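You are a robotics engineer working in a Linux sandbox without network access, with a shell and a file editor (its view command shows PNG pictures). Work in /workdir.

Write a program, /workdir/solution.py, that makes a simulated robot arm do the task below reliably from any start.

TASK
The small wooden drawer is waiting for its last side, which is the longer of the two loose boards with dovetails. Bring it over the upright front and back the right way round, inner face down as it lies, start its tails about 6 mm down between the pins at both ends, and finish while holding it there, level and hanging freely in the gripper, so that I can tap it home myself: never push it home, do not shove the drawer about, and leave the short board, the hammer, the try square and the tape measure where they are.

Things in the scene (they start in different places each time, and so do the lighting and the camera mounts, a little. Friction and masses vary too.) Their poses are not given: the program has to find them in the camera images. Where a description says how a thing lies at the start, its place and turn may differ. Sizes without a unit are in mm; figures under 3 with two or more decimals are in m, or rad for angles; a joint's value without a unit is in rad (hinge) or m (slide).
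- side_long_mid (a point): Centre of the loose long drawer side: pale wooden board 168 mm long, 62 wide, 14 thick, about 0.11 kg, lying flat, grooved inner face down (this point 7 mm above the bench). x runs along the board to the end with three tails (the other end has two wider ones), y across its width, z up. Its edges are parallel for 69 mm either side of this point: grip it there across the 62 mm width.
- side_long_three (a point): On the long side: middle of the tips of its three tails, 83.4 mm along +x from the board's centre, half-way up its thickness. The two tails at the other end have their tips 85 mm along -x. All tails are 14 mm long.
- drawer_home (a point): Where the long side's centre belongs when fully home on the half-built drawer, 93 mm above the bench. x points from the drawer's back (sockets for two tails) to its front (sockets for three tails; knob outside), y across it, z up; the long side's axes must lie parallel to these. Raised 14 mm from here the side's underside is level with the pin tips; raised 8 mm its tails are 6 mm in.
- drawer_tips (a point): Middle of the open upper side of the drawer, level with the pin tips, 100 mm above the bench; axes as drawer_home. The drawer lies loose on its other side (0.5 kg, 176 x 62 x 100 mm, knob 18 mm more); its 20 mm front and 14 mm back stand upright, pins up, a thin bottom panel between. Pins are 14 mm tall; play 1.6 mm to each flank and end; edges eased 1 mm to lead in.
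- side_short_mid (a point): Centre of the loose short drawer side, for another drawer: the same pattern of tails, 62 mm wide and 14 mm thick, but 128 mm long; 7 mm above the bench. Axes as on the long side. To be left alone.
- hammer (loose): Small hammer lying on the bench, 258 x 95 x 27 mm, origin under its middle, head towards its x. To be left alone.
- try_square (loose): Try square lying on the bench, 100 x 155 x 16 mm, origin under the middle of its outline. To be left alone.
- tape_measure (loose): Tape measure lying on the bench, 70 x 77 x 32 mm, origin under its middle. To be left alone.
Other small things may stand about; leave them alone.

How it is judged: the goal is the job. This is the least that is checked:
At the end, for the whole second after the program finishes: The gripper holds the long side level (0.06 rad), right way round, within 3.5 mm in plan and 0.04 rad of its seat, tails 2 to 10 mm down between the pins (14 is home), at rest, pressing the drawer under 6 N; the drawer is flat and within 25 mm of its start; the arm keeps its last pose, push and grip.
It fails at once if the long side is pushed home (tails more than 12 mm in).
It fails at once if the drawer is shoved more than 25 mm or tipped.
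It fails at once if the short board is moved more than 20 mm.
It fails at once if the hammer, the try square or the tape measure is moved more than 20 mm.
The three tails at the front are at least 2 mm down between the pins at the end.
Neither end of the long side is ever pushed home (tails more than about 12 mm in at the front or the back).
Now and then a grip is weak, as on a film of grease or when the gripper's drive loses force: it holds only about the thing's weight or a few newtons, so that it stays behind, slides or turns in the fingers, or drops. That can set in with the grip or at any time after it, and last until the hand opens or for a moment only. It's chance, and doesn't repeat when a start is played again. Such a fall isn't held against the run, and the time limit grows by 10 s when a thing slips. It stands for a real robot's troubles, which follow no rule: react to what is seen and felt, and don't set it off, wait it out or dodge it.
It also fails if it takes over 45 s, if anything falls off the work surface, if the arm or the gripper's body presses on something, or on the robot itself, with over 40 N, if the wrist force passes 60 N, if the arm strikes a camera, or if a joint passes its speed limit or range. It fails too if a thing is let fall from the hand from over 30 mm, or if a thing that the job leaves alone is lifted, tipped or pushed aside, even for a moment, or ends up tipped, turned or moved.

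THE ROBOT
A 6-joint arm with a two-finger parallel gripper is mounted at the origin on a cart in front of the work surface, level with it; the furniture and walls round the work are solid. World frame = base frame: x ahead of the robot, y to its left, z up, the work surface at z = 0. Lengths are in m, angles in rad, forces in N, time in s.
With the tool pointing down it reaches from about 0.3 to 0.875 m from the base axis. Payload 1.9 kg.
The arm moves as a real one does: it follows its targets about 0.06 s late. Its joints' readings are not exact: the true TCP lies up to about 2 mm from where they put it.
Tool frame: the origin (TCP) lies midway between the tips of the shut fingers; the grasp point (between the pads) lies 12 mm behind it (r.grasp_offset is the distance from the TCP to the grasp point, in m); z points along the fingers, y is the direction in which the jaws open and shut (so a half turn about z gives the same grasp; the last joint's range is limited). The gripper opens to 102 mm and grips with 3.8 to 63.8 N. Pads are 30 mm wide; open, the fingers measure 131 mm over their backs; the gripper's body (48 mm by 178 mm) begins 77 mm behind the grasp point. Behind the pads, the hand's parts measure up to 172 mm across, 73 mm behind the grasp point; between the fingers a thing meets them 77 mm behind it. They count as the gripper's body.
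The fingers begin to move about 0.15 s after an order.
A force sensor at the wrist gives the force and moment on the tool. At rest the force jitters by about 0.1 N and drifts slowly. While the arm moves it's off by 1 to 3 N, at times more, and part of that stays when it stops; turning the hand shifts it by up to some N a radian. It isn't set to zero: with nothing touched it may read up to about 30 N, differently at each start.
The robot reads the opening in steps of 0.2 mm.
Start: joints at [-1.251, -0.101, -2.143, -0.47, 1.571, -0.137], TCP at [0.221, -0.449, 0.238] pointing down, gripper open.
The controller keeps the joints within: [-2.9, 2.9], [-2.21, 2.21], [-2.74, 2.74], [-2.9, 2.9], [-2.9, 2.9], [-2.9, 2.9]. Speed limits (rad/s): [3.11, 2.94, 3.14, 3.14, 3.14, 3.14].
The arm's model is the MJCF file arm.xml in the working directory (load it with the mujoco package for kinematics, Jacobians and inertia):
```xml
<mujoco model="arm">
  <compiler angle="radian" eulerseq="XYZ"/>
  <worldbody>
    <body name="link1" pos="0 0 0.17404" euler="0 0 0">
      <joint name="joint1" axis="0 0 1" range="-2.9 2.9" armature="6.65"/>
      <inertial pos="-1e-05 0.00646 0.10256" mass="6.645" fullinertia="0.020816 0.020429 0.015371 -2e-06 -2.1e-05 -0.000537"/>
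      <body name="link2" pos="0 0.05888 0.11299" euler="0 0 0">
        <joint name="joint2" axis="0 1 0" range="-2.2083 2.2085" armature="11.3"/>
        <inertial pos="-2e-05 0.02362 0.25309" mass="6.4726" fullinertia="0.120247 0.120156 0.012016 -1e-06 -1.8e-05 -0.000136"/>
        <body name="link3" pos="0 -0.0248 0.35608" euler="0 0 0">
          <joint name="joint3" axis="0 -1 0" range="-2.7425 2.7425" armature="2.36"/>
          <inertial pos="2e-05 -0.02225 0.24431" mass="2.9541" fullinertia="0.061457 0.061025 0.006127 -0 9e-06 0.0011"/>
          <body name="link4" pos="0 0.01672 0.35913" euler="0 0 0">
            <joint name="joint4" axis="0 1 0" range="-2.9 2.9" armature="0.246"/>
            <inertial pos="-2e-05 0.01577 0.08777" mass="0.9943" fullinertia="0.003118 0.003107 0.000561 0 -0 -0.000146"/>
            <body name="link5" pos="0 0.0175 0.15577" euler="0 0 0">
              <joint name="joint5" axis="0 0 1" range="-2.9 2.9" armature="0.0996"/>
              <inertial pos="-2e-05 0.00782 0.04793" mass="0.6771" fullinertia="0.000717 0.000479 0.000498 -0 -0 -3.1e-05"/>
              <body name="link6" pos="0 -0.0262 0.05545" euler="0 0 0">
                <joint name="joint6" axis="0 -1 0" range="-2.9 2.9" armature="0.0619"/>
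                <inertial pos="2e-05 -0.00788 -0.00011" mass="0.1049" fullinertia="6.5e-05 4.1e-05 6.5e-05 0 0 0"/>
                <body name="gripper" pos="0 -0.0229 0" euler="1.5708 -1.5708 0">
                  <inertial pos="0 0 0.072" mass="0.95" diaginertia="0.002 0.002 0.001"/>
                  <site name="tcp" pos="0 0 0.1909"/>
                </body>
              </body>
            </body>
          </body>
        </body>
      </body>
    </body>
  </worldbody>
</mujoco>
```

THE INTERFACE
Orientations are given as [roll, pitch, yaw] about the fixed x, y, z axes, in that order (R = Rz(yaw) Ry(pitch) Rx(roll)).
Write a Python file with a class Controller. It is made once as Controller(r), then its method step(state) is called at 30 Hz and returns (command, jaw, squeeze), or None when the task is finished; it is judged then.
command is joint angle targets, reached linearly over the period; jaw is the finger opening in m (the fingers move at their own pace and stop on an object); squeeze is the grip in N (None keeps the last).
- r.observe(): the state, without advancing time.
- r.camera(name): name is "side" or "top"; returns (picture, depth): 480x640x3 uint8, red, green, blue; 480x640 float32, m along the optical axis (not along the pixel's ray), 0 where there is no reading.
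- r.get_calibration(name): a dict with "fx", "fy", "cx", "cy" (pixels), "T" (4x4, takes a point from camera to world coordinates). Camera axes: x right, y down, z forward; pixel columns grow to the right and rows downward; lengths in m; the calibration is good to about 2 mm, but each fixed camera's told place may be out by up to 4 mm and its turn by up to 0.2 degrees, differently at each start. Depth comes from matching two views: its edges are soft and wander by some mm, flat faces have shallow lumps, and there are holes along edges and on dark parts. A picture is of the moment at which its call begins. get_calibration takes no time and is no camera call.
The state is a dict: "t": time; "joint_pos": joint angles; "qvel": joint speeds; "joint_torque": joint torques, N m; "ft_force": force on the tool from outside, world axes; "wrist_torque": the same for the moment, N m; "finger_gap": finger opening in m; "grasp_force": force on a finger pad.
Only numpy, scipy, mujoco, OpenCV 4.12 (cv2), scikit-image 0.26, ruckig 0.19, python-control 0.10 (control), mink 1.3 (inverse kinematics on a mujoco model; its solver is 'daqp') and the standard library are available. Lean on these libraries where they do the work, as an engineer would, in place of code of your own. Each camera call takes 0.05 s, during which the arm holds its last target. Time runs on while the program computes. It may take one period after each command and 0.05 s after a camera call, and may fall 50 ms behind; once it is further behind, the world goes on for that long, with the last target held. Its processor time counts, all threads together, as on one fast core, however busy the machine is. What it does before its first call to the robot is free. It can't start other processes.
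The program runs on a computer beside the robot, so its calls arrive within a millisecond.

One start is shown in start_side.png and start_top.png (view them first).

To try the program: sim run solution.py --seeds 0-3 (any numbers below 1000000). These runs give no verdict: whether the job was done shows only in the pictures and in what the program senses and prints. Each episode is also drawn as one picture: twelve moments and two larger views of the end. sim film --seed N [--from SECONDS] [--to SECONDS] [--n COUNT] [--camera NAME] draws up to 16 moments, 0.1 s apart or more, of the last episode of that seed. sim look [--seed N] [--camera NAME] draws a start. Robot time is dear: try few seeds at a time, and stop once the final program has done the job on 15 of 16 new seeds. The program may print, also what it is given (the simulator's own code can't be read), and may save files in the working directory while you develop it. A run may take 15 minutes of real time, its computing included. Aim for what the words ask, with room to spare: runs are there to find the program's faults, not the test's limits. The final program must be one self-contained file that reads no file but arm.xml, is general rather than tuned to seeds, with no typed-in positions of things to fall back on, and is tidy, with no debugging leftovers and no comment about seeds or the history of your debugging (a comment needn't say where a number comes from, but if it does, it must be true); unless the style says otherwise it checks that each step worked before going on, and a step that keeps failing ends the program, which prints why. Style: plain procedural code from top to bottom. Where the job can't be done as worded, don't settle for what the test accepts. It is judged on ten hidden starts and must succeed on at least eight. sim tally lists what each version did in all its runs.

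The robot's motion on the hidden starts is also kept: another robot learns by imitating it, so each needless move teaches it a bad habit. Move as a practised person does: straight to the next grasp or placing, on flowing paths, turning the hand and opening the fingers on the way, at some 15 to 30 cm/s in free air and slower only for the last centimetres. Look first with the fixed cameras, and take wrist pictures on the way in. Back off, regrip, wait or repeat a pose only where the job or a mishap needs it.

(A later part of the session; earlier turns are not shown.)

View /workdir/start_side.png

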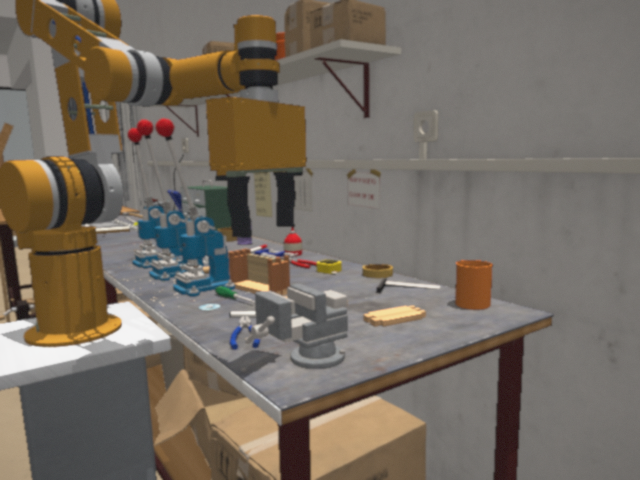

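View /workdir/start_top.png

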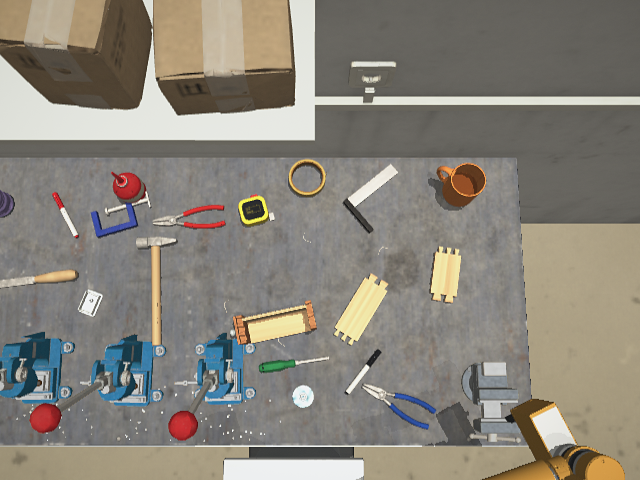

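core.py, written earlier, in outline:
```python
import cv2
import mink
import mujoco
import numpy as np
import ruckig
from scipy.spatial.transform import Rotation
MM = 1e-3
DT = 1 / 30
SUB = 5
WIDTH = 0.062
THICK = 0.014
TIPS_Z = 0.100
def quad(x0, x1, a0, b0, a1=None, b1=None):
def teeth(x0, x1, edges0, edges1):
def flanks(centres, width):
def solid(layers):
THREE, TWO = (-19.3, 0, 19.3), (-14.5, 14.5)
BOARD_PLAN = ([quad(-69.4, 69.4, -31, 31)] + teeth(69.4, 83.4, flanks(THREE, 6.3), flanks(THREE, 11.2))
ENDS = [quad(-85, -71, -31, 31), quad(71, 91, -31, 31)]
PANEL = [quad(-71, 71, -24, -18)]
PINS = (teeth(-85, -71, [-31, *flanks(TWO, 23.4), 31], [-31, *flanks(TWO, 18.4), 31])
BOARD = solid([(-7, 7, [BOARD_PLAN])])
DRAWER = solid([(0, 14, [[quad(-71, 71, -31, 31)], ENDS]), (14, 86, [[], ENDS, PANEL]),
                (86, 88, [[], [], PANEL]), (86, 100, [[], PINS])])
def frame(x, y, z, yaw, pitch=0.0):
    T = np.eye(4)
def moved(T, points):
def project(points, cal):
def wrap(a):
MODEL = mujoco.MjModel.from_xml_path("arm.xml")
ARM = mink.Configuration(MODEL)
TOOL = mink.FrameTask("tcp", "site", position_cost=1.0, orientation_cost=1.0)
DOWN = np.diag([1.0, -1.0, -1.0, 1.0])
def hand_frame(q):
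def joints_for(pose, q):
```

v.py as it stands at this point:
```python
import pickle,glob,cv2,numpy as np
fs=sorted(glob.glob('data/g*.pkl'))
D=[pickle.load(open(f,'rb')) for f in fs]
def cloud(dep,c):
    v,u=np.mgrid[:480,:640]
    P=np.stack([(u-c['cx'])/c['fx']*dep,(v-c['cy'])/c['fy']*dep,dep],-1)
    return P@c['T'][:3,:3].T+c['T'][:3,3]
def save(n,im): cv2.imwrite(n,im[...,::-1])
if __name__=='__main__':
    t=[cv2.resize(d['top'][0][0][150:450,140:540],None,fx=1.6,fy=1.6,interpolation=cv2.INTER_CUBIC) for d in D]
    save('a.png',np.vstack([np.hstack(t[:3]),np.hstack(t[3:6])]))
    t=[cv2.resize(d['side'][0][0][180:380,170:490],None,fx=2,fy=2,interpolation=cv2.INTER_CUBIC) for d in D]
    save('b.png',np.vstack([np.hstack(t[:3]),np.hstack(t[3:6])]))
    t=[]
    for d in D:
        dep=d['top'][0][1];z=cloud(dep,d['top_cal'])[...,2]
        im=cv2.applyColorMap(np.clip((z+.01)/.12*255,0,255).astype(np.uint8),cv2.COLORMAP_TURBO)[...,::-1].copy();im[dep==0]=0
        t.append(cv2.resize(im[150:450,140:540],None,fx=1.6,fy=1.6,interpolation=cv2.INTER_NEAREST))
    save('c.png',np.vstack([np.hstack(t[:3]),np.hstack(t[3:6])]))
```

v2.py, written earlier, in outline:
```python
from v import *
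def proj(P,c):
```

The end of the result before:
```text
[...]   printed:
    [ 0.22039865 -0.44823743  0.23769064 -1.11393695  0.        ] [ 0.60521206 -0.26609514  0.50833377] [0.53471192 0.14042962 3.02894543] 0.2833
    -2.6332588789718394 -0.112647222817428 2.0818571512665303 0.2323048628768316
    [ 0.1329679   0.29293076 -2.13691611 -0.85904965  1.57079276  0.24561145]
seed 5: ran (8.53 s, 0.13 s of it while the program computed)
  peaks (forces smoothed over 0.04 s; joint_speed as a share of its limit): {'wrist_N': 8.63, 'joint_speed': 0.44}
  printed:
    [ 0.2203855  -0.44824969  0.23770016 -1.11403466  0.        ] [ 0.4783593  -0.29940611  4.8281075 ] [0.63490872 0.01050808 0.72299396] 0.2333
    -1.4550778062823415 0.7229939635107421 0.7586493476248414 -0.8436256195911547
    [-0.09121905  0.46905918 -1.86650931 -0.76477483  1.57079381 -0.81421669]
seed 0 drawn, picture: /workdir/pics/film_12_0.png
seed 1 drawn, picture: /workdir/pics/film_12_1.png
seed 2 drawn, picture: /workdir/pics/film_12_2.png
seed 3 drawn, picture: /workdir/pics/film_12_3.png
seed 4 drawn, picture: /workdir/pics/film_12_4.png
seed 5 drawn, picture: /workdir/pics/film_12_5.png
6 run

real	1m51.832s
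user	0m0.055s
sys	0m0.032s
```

```bash
cd /workdir; cat > v4.py <<'E'
import pickle,glob,cv2,numpy as np
from core import *
PD=[pickle.load(open(f,'rb')) for f in sorted(glob.glob('data/p*.pkl'))]
if __name__=='__main__':
  rows=[]
  for d in PD:
    row=[]
    for tag,n,s,(im,dep) in d['shots'][2:]:
        if tag=='grip' and n=='side':continue
        u,v=project(hand_frame(s['joint_pos'])[:3,3],d['cal'][n]).astype(int)
        row.append(cv2.resize(im[v-50:v+50,u-60:u+60],None,fx=3.2,fy=3.2,interpolation=cv2.INTER_CUBIC))
    rows.append(np.hstack(row))
  cv2.imwrite('a.png',np.vstack(rows)[...,::-1])
E
python v4.py
```

View /workdir/a.png

View /workdir/pics/film_12_4.png

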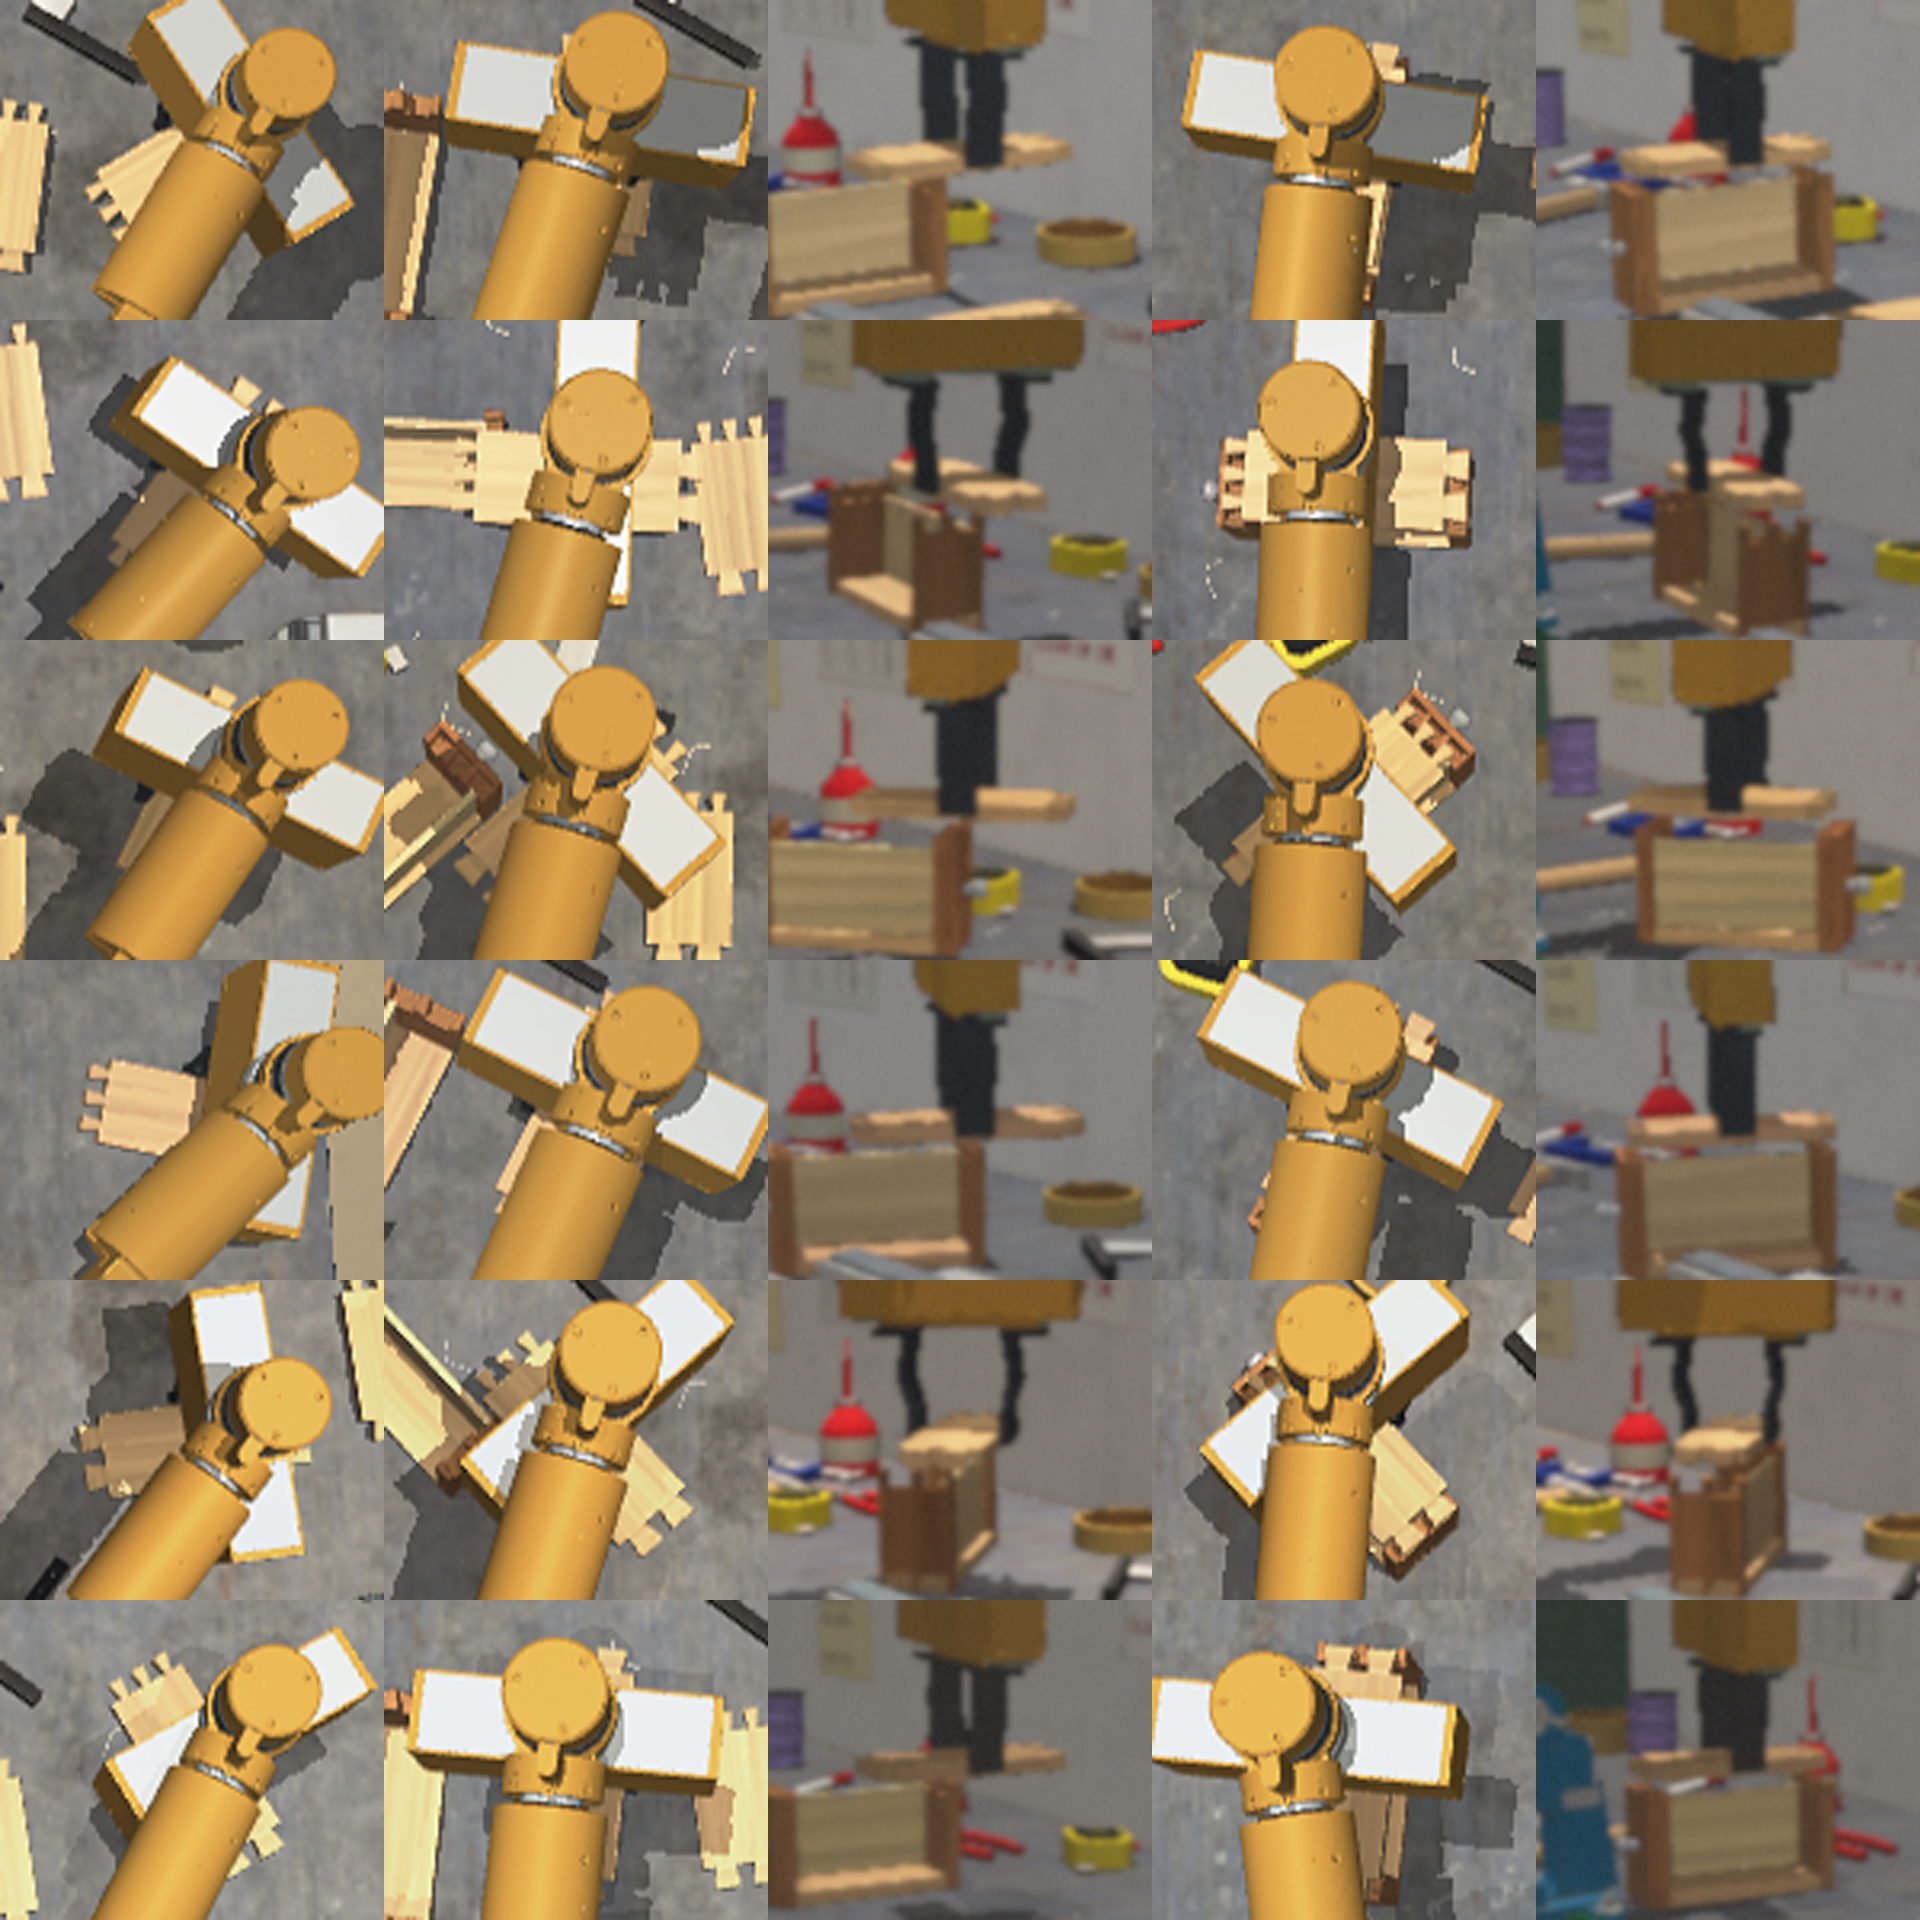

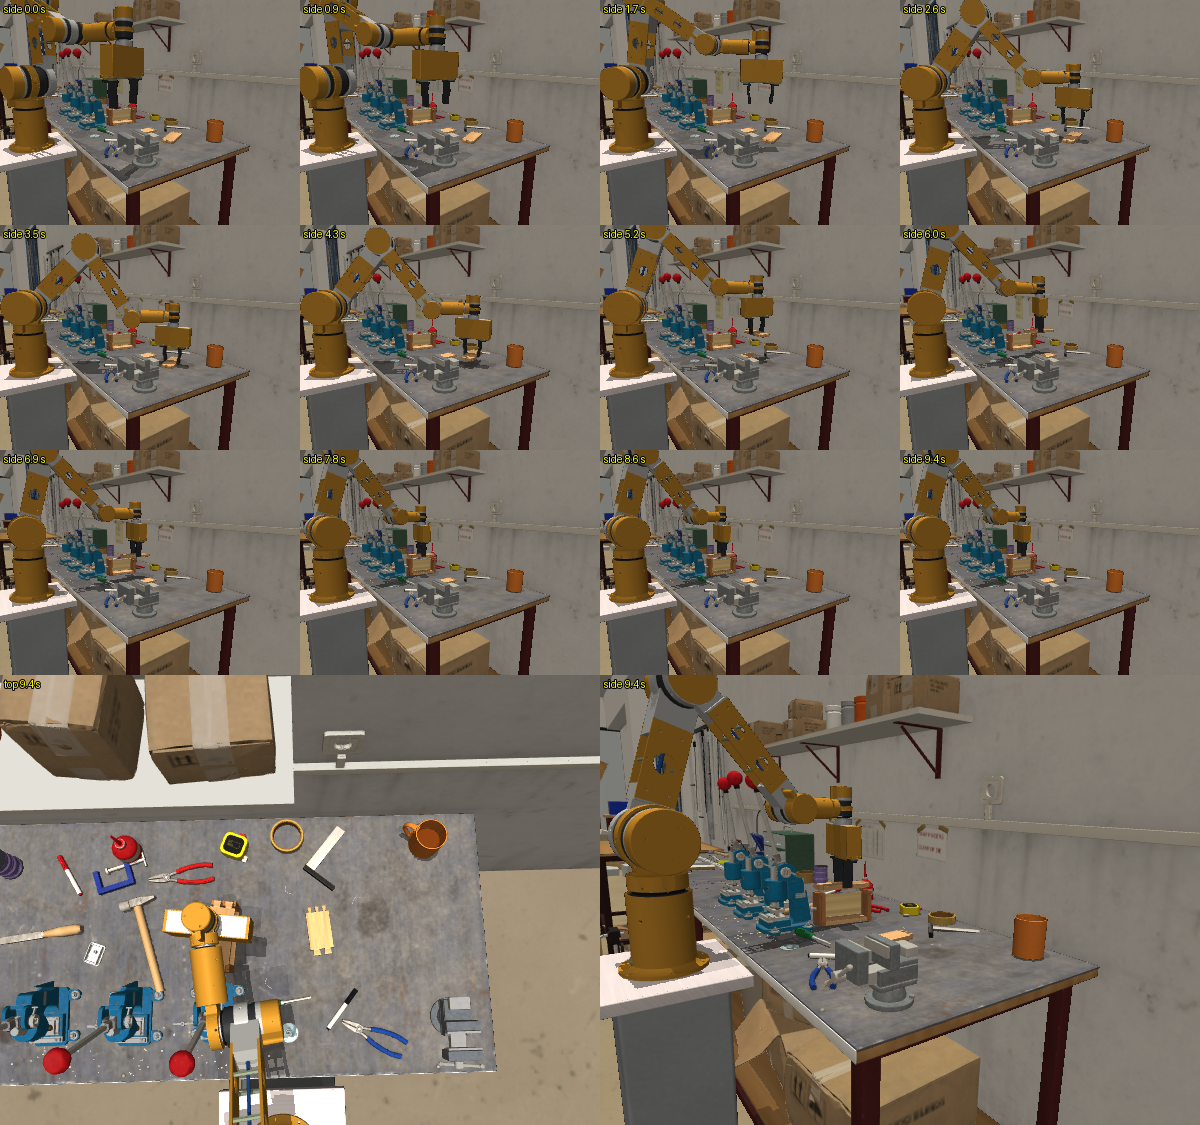

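```bash
cd /workdir; cat > v5.py <<'E'
from v4 import *
from v import cloud
from v2 import rect
t=[]
for d in PD:
    c=d['cal']['top']
    for tag,n,s,(im,dep) in d['shots'][2:]:
        if n!='top' or tag=='near':continue
        H=hand_frame(s['joint_pos']);P=cloud(dep,c);L=moved(np.linalg.inv(H),P)
        z0=np.median(P[200:330,250:480,2])
        k=(abs(L[...,0])<.015)&(abs(abs(L[...,1])-.07)<.012)&(im[...,2]>190)&(L[...,2]>.1)
        k2=(np.hypot(L[...,0],L[...,1])<.02)&(L[...,2]>.1)&(L[...,2]<.4)
        print(tag,round(z0,4),np.median(L[k][:,2]).round(4),np.median(L[k2][:,2]).round(4))
        t.append(rect(im,c,H[:2,3],np.arctan2(H[1,0],H[0,0])+np.pi/2,H[2,3]+.165,.12,.06,.0004))
cv2.imwrite('a.png',np.vstack([np.hstack(t[i:i+3]) for i in range(0,12,3)])[...,::-1])
np.set_printoptions(precision=3,suppress=True,linewidth=200)
for i,(tag,p,s) in enumerate(PD[0]['log']):
    if i%3==0 or tag=='close':print(tag,round(s['t'],2),(hand_frame(s['joint_pos'])[:3,3]-p[:3])*1000,s['ft_force'],s['wrist_torque'],round(s['finger_gap'],4),round(s['grasp_force'],1))
for d in PD: print([ (round(s['finger_gap'],4),round(s['grasp_force'],1)) for tag,p,s in d['log'][-100::12]])
E
python v5.py
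```

View /workdir/a.png

```text
grip 0.0065 0.1928 0.3068
hover 0.0051 0.1937 0.3072
grip 0.0051 0.1953 0.3077
hover 0.0053 0.1933 0.308
grip 0.0016 0.1877 0.3013
hover -0.0003 0.1897 0.3039
grip 0.0055 0.1942 0.3082
hover 0.0062 0.1941 0.3083
grip -0.003 0.1866 0.3008
hover -0.0026 0.1884 0.3001
grip -0.0049 0.1844 0.2996
hover -0.0059 0.1854 0.2992
reach 0.27 [-0.026 -0.011  0.002] [-0.176 -1.968 -7.908] [ 0.059 -0.109  0.027] 0.102 0.0
reach 0.37 [-1.769 -0.28  -0.312] [-0.798 -2.149 -8.401] [ 0.055 -0.091  0.029] 0.102 0.0
reach 0.47 [-6.159 -1.672  0.527] [-0.363 -2.022 -8.66 ] [ 0.036 -0.036  0.032] 0.0906 0.0
reach 0.57 [-10.58   -2.983   1.068] [-0.723 -0.815 -7.78 ] [ 0.04  -0.035  0.023] 0.0866 0.0
reach 0.67 [-13.945  -4.147   1.633] [-0.618 -0.294 -7.878] [ 0.041 -0.062  0.032] 0.0861 0.0
reach 0.77 [-15.072  -4.336   1.742] [ 0.01  -3.683 -8.776] [ 0.058 -0.096  0.03 ] 0.0861 0.0
reach 0.87 [-14.41   -3.788   1.439] [ 1.09  -3.032 -7.642] [ 0.073 -0.113  0.032] 0.0861 0.0
reach 0.97 [-14.086  -3.432   1.172] [-1.041 -1.942 -5.049] [ 0.066 -0.127  0.023] 0.0861 0.0
reach 1.07 [-14.062  -3.351   1.142] [-0.26  -3.278 -6.771] [ 0.067 -0.121  0.038] 0.0861 0.0
reach 1.17 [-14.104  -3.298   1.09 ] [-1.036 -2.816 -7.7  ] [ 0.073 -0.103  0.031] 0.0861 0.0
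reach 1.27 [-14.134  -3.261   1.059] [-2.61  -3.477 -7.659] [ 0.06  -0.121  0.028] 0.0861 0.0
reach 1.37 [-14.176  -3.215   0.994] [ -0.893  -3.053 -10.575] [ 0.075 -0.124  0.03 ] 0.0861 0.0
reach 1.47 [-14.212  -3.155   0.93 ] [  0.452  -1.467 -10.239] [ 0.059 -0.122  0.024] 0.0861 0.0
reach 1.57 [-13.993  -3.368   1.19 ] [-1.288 -0.94  -8.003] [ 0.066 -0.108  0.028] 0.0861 0.0
reach 1.67 [-13.828  -3.511   1.481] [-1.628 -1.206 -9.03 ] [ 0.075 -0.108  0.027] 0.0861 0.0
reach 1.77 [-13.063  -3.442   4.544] [ 1.015 -3.708 -8.308] [ 0.067 -0.132  0.028] 0.0861 0.0
reach 1.87 [-11.194  -2.659   9.199] [ 0.412 -2.538 -7.04 ] [ 0.09 -0.14  0.03] 0.0861 0.0
reach 1.97 [-7.129 -1.297 13.493] [ 0.605 -0.599 -6.734] [ 0.092 -0.177  0.026] 0.0861 0.0
reach 2.07 [-2.762  0.676 14.834] [ 2.152 -2.525 -9.062] [ 0.087 -0.195  0.03 ] 0.0861 0.0
reach 2.17 [ 0.402  1.922 14.634] [-0.272 -0.574 -7.601] [ 0.095 -0.176  0.031] 0.0861 0.0
reach 2.27 [ 1.564  1.949 14.88 ] [ 1.454 -2.413 -8.461] [ 0.06  -0.121  0.029] 0.0861 0.0
reach 2.37 [ 1.332  2.12  14.566] [-1.202 -0.922 -7.444] [ 0.075 -0.111  0.023] 0.0861 0.0
reach 2.47 [ 0.865  2.439 10.522] [-0.474 -2.816 -8.743] [ 0.054 -0.125  0.018] 0.0861 0.0
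reach 2.57 [-0.787  3.509  3.241] [-0.453 -1.978 -7.868] [ 0.071 -0.101  0.026] 0.0861 0.0
reach 2.67 [-1.111  3.592 -1.732] [-1.205 -1.679 -9.397] [ 0.075 -0.117  0.027] 0.0861 0.0
reach 2.77 [-0.297  2.2   -2.07 ] [-0.168 -0.978 -9.054] [ 0.062 -0.109  0.02 ] 0.0861 0.0
close 2.83 [ 0.384  1.13  -0.518] [-0.831 -1.518 -8.556] [ 0.06  -0.118  0.018] 0.0861 0.0
close 2.87 [0.61  0.692 0.264] [-0.585 -1.778 -7.9  ] [ 0.061 -0.143  0.034] 0.0861 0.0
close 2.9 [0.755 0.345 0.9  ] [-0.679 -1.374 -8.216] [ 0.065 -0.121  0.035] 0.0861 0.0
close 2.93 [0.861 0.096 1.37 ] [-0.294 -1.498 -8.173] [ 0.072 -0.125  0.014] 0.0861 0.0
close 2.97 [ 0.886 -0.051  1.626] [-0.128 -2.097 -7.904] [ 0.061 -0.117  0.023] 0.0849 0.0
close 3.0 [ 0.867 -0.179  1.722] [-0.022 -2.056 -8.028] [ 0.066 -0.114  0.022] 0.0794 0.0
close 3.03 [ 0.805 -0.247  1.687] [-0.126 -2.036 -8.186] [ 0.072 -0.11   0.025] 0.0718 0.0
close 3.07 [ 0.733 -0.379  1.691] [-0.726 -3.24  -8.269] [-0.069 -0.056  0.023] 0.0629 0.0
close 3.1 [ 0.772 -0.365  1.724] [ 0.21  -2.102 -9.034] [ 0.072 -0.128  0.017] 0.0618 40.3
close 3.13 [ 0.747 -0.395  1.705] [ 0.09  -1.925 -8.118] [ 0.068 -0.108  0.031] 0.0618 40.3
close 3.17 [ 0.743 -0.375  1.693] [ 0.25  -1.702 -8.14 ] [ 0.104 -0.134  0.026] 0.0618 40.3
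close 3.2 [ 0.756 -0.383  1.703] [-0.357 -1.398 -6.67 ] [0.181 0.011 0.019] 0.0618 40.3
close 3.23 [ 0.761 -0.385  1.693] [-0.998 -1.114 -4.326] [0.242 0.174 0.012] 0.0618 40.3
close 3.27 [ 0.773 -0.406  1.673] [-1.24  -1.021 -3.826] [0.231 0.237 0.015] 0.0618 40.0
close 3.3 [ 0.808 -0.436  1.688] [-1.458 -0.945 -2.453] [0.254 0.336 0.006] 0.0618 40.0
close 3.33 [ 0.834 -0.461  1.688] [-1.723 -0.748 -1.209] [0.285 0.436 0.006] 0.0618 40.0
close 3.37 [ 0.858 -0.479  1.684] [-1.801 -0.716 -1.149] [0.275 0.439 0.004] 0.0618 40.0
close 3.4 [ 0.876 -0.477  1.673] [-1.755 -0.759 -1.416] [0.278 0.447 0.008] 0.0618 40.0
close 3.43 [ 0.882 -0.495  1.677] [-1.714 -0.704 -1.445] [ 0.259  0.443 -0.001] 0.0618 40.0
close 3.47 [ 0.899 -0.476  1.681] [-1.812 -0.72  -1.363] [ 0.27   0.458 -0.008] 0.0618 40.0
carry 3.67 [ 0.879 -0.485  0.879] [-1.724 -0.689 -1.267] [0.278 0.469 0.007] 0.0618 40.0
carry 3.77 [ 0.181 -0.065 -4.436] [ -0.556  -1.495 -10.041] [ 0.059 -0.134  0.022] 0.0618 40.5
carry 3.87 [ -1.288   0.777 -11.624] [-0.618 -1.963 -9.852] [ 0.078 -0.099  0.022] 0.0618 40.5
carry 3.97 [ -1.149   0.665 -15.41 ] [  0.754  -0.846 -10.681] [ 0.069 -0.119  0.032] 0.0618 40.5
carry 4.07 [ -0.575  -0.359 -16.654] [  2.454  -2.95  -11.753] [ 0.052 -0.144  0.028] 0.0618 40.5
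carry 4.17 [ -0.078  -4.915 -14.665] [-4.118 -1.211 -8.618] [-0.006 -0.116  0.023] 0.0618 40.5
carry 4.27 [  1.178 -11.16   -9.66 ] [ 1.653 -2.265 -8.784] [-0.036 -0.116  0.008] 0.0618 40.5
carry 4.37 [  2.195 -15.411  -2.638] [-2.865 -1.796 -8.305] [ 0.009 -0.121  0.031] 0.0618 40.5
carry 4.47 [  2.756 -16.081   3.112] [-1.31   0.198 -6.88 ] [ 0.066 -0.128  0.03 ] 0.0618 40.5
carry 4.57 [  2.147 -14.901   4.449] [ 1.806 -0.381 -9.481] [ 0.11  -0.09   0.016] 0.0618 40.5
carry 4.67 [  1.571 -14.206   2.63 ] [ 1.007 -0.867 -7.099] [ 0.121 -0.085  0.009] 0.0618 40.5
carry 4.77 [  1.28  -13.991   1.534] [ 1.716 -0.518 -8.943] [ 0.122 -0.077  0.017] 0.0618 40.5
carry 4.87 [  1.228 -12.738   1.555] [ 0.215 -0.693 -9.397] [ 0.156 -0.047  0.005] 0.0618 40.5
carry 4.97 [ 0.903 -8.952  1.635] [-2.349 -1.246 -9.801] [ 0.197 -0.043  0.001] 0.0618 40.5
carry 5.07 [ 0.514 -4.668  1.589] [ -0.265  -0.058 -10.396] [ 0.223 -0.037  0.004] 0.0618 40.5
carry 5.17 [ 0.215 -1.253  1.369] [-0.68  -0.634 -9.814] [ 0.207 -0.039  0.004] 0.0618 40.5
carry 5.27 [ 0.078 -0.306  0.997] [-0.396 -1.209 -9.306] [ 0.102 -0.027 -0.001] 0.0618 40.5
w 5.37 [ 0.151 -0.325  0.804] [-0.515 -0.698 -9.415] [ 0.129 -0.045 -0.003] 0.0618 40.5
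w 5.47 [ 0.085 -0.3    0.394] [-0.479 -0.872 -9.257] [ 0.127 -0.055 -0.003] 0.0618 40.5
carry2 5.67 [ 0.18 -1.08  0.19] [-0.298 -0.953 -9.208] [ 0.124 -0.067  0.   ] 0.0618 40.5
carry2 5.77 [ 0.301 -5.101 -0.589] [ 0.136 -2.438 -8.568] [ 0.032 -0.047 -0.004] 0.0618 40.5
carry2 5.87 [ 0.606 -9.904 -1.246] [-0.631 -4.342 -9.612] [ 0.015 -0.065  0.01 ] 0.0618 40.5
carry2 5.97 [  1.315 -13.587  -0.884] [-1.672 -0.781 -9.459] [ 0.035 -0.069 -0.004] 0.0618 40.5
carry2 6.07 [  1.92  -15.352  -0.024] [-2.283 -1.217 -7.665] [ 0.088 -0.048  0.004] 0.0618 40.5
carry2 6.17 [  2.096 -14.452   1.461] [-0.533 -0.757 -8.291] [ 0.145 -0.041  0.01 ] 0.0618 40.5
carry2 6.27 [  1.892 -10.773   3.308] [-0.432 -3.107 -9.011] [ 0.215 -0.029 -0.001] 0.0618 40.5
carry2 6.37 [ 1.253 -4.867  5.068] [-0.709  2.803 -9.196] [ 0.253 -0.007  0.   ] 0.0618 40.5
carry2 6.47 [0.627 0.879 5.148] [ 0.339  1.616 -8.449] [ 0.275 -0.039  0.003] 0.0618 40.5
carry2 6.57 [-0.662  1.794 -0.21 ] [  0.746  -0.422 -10.614] [ 0.177 -0.034  0.003] 0.0618 40.5
hover 6.67 [-0.909  0.265 -1.993] [-0.662 -1.197 -9.928] [ 0.115 -0.04   0.006] 0.0618 40.5
hover 6.77 [-0.513 -0.522 -1.016] [ 0.65  -0.572 -9.494] [ 0.122 -0.037  0.007] 0.0618 40.5
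hover 6.87 [-0.3   -0.62  -0.328] [ 0.136 -0.725 -8.985] [ 0.133 -0.044  0.003] 0.0618 40.5
hover 6.97 [-0.249 -0.63  -0.189] [-0.055 -0.735 -9.374] [ 0.131 -0.034  0.001] 0.0618 40.5
[(0.0618, 40.0), (0.0618, 40.5), (0.0618, 40.5), (0.0618, 40.5), (0.0618, 40.5), (0.0618, 40.5), (0.0618, 40.5), (0.0618, 40.5), (0.0618, 40.5)]
[(0.0618, 40.2), (0.0618, 40.2), (0.0618, 40.2), (0.0618, 40.2), (0.0618, 40.2), (0.0618, 40.2), (0.0618, 40.2), (0.0618, 40.2), (0.0618, 40.2)]
[(0.0618, 40.5), (0.0618, 40.5), (0.0618, 40.4), (0.0618, 40.5), (0.0618, 40.5), (0.0618, 40.5), (0.0618, 40.5), (0.0618, 40.5), (0.0618, 40.5)]
[(0.0618, 40.2), (0.0618, 40.2), (0.0618, 40.2), (0.0618, 40.2), (0.0618, 40.2), (0.0616, 40.0), (0.0616, 40.0), (0.0616, 40.0), (0.0616, 40.0)]
[(0.0618, 40.0), (0.0618, 40.0), (0.0618, 40.0), (0.0618, 40.0), (0.0618, 40.0), (0.0618, 40.0), (0.0618, 40.0), (0.0618, 40.0), (0.0618, 40.0)]
[(0.0618, 40.0), (0.0618, 40.0), (0.0618, 40.0), (0.0618, 40.0), (0.0618, 40.0), (0.0618, 40.0), (0.0618, 40.0), (0.0618, 40.0), (0.0618, 40.0)]
```

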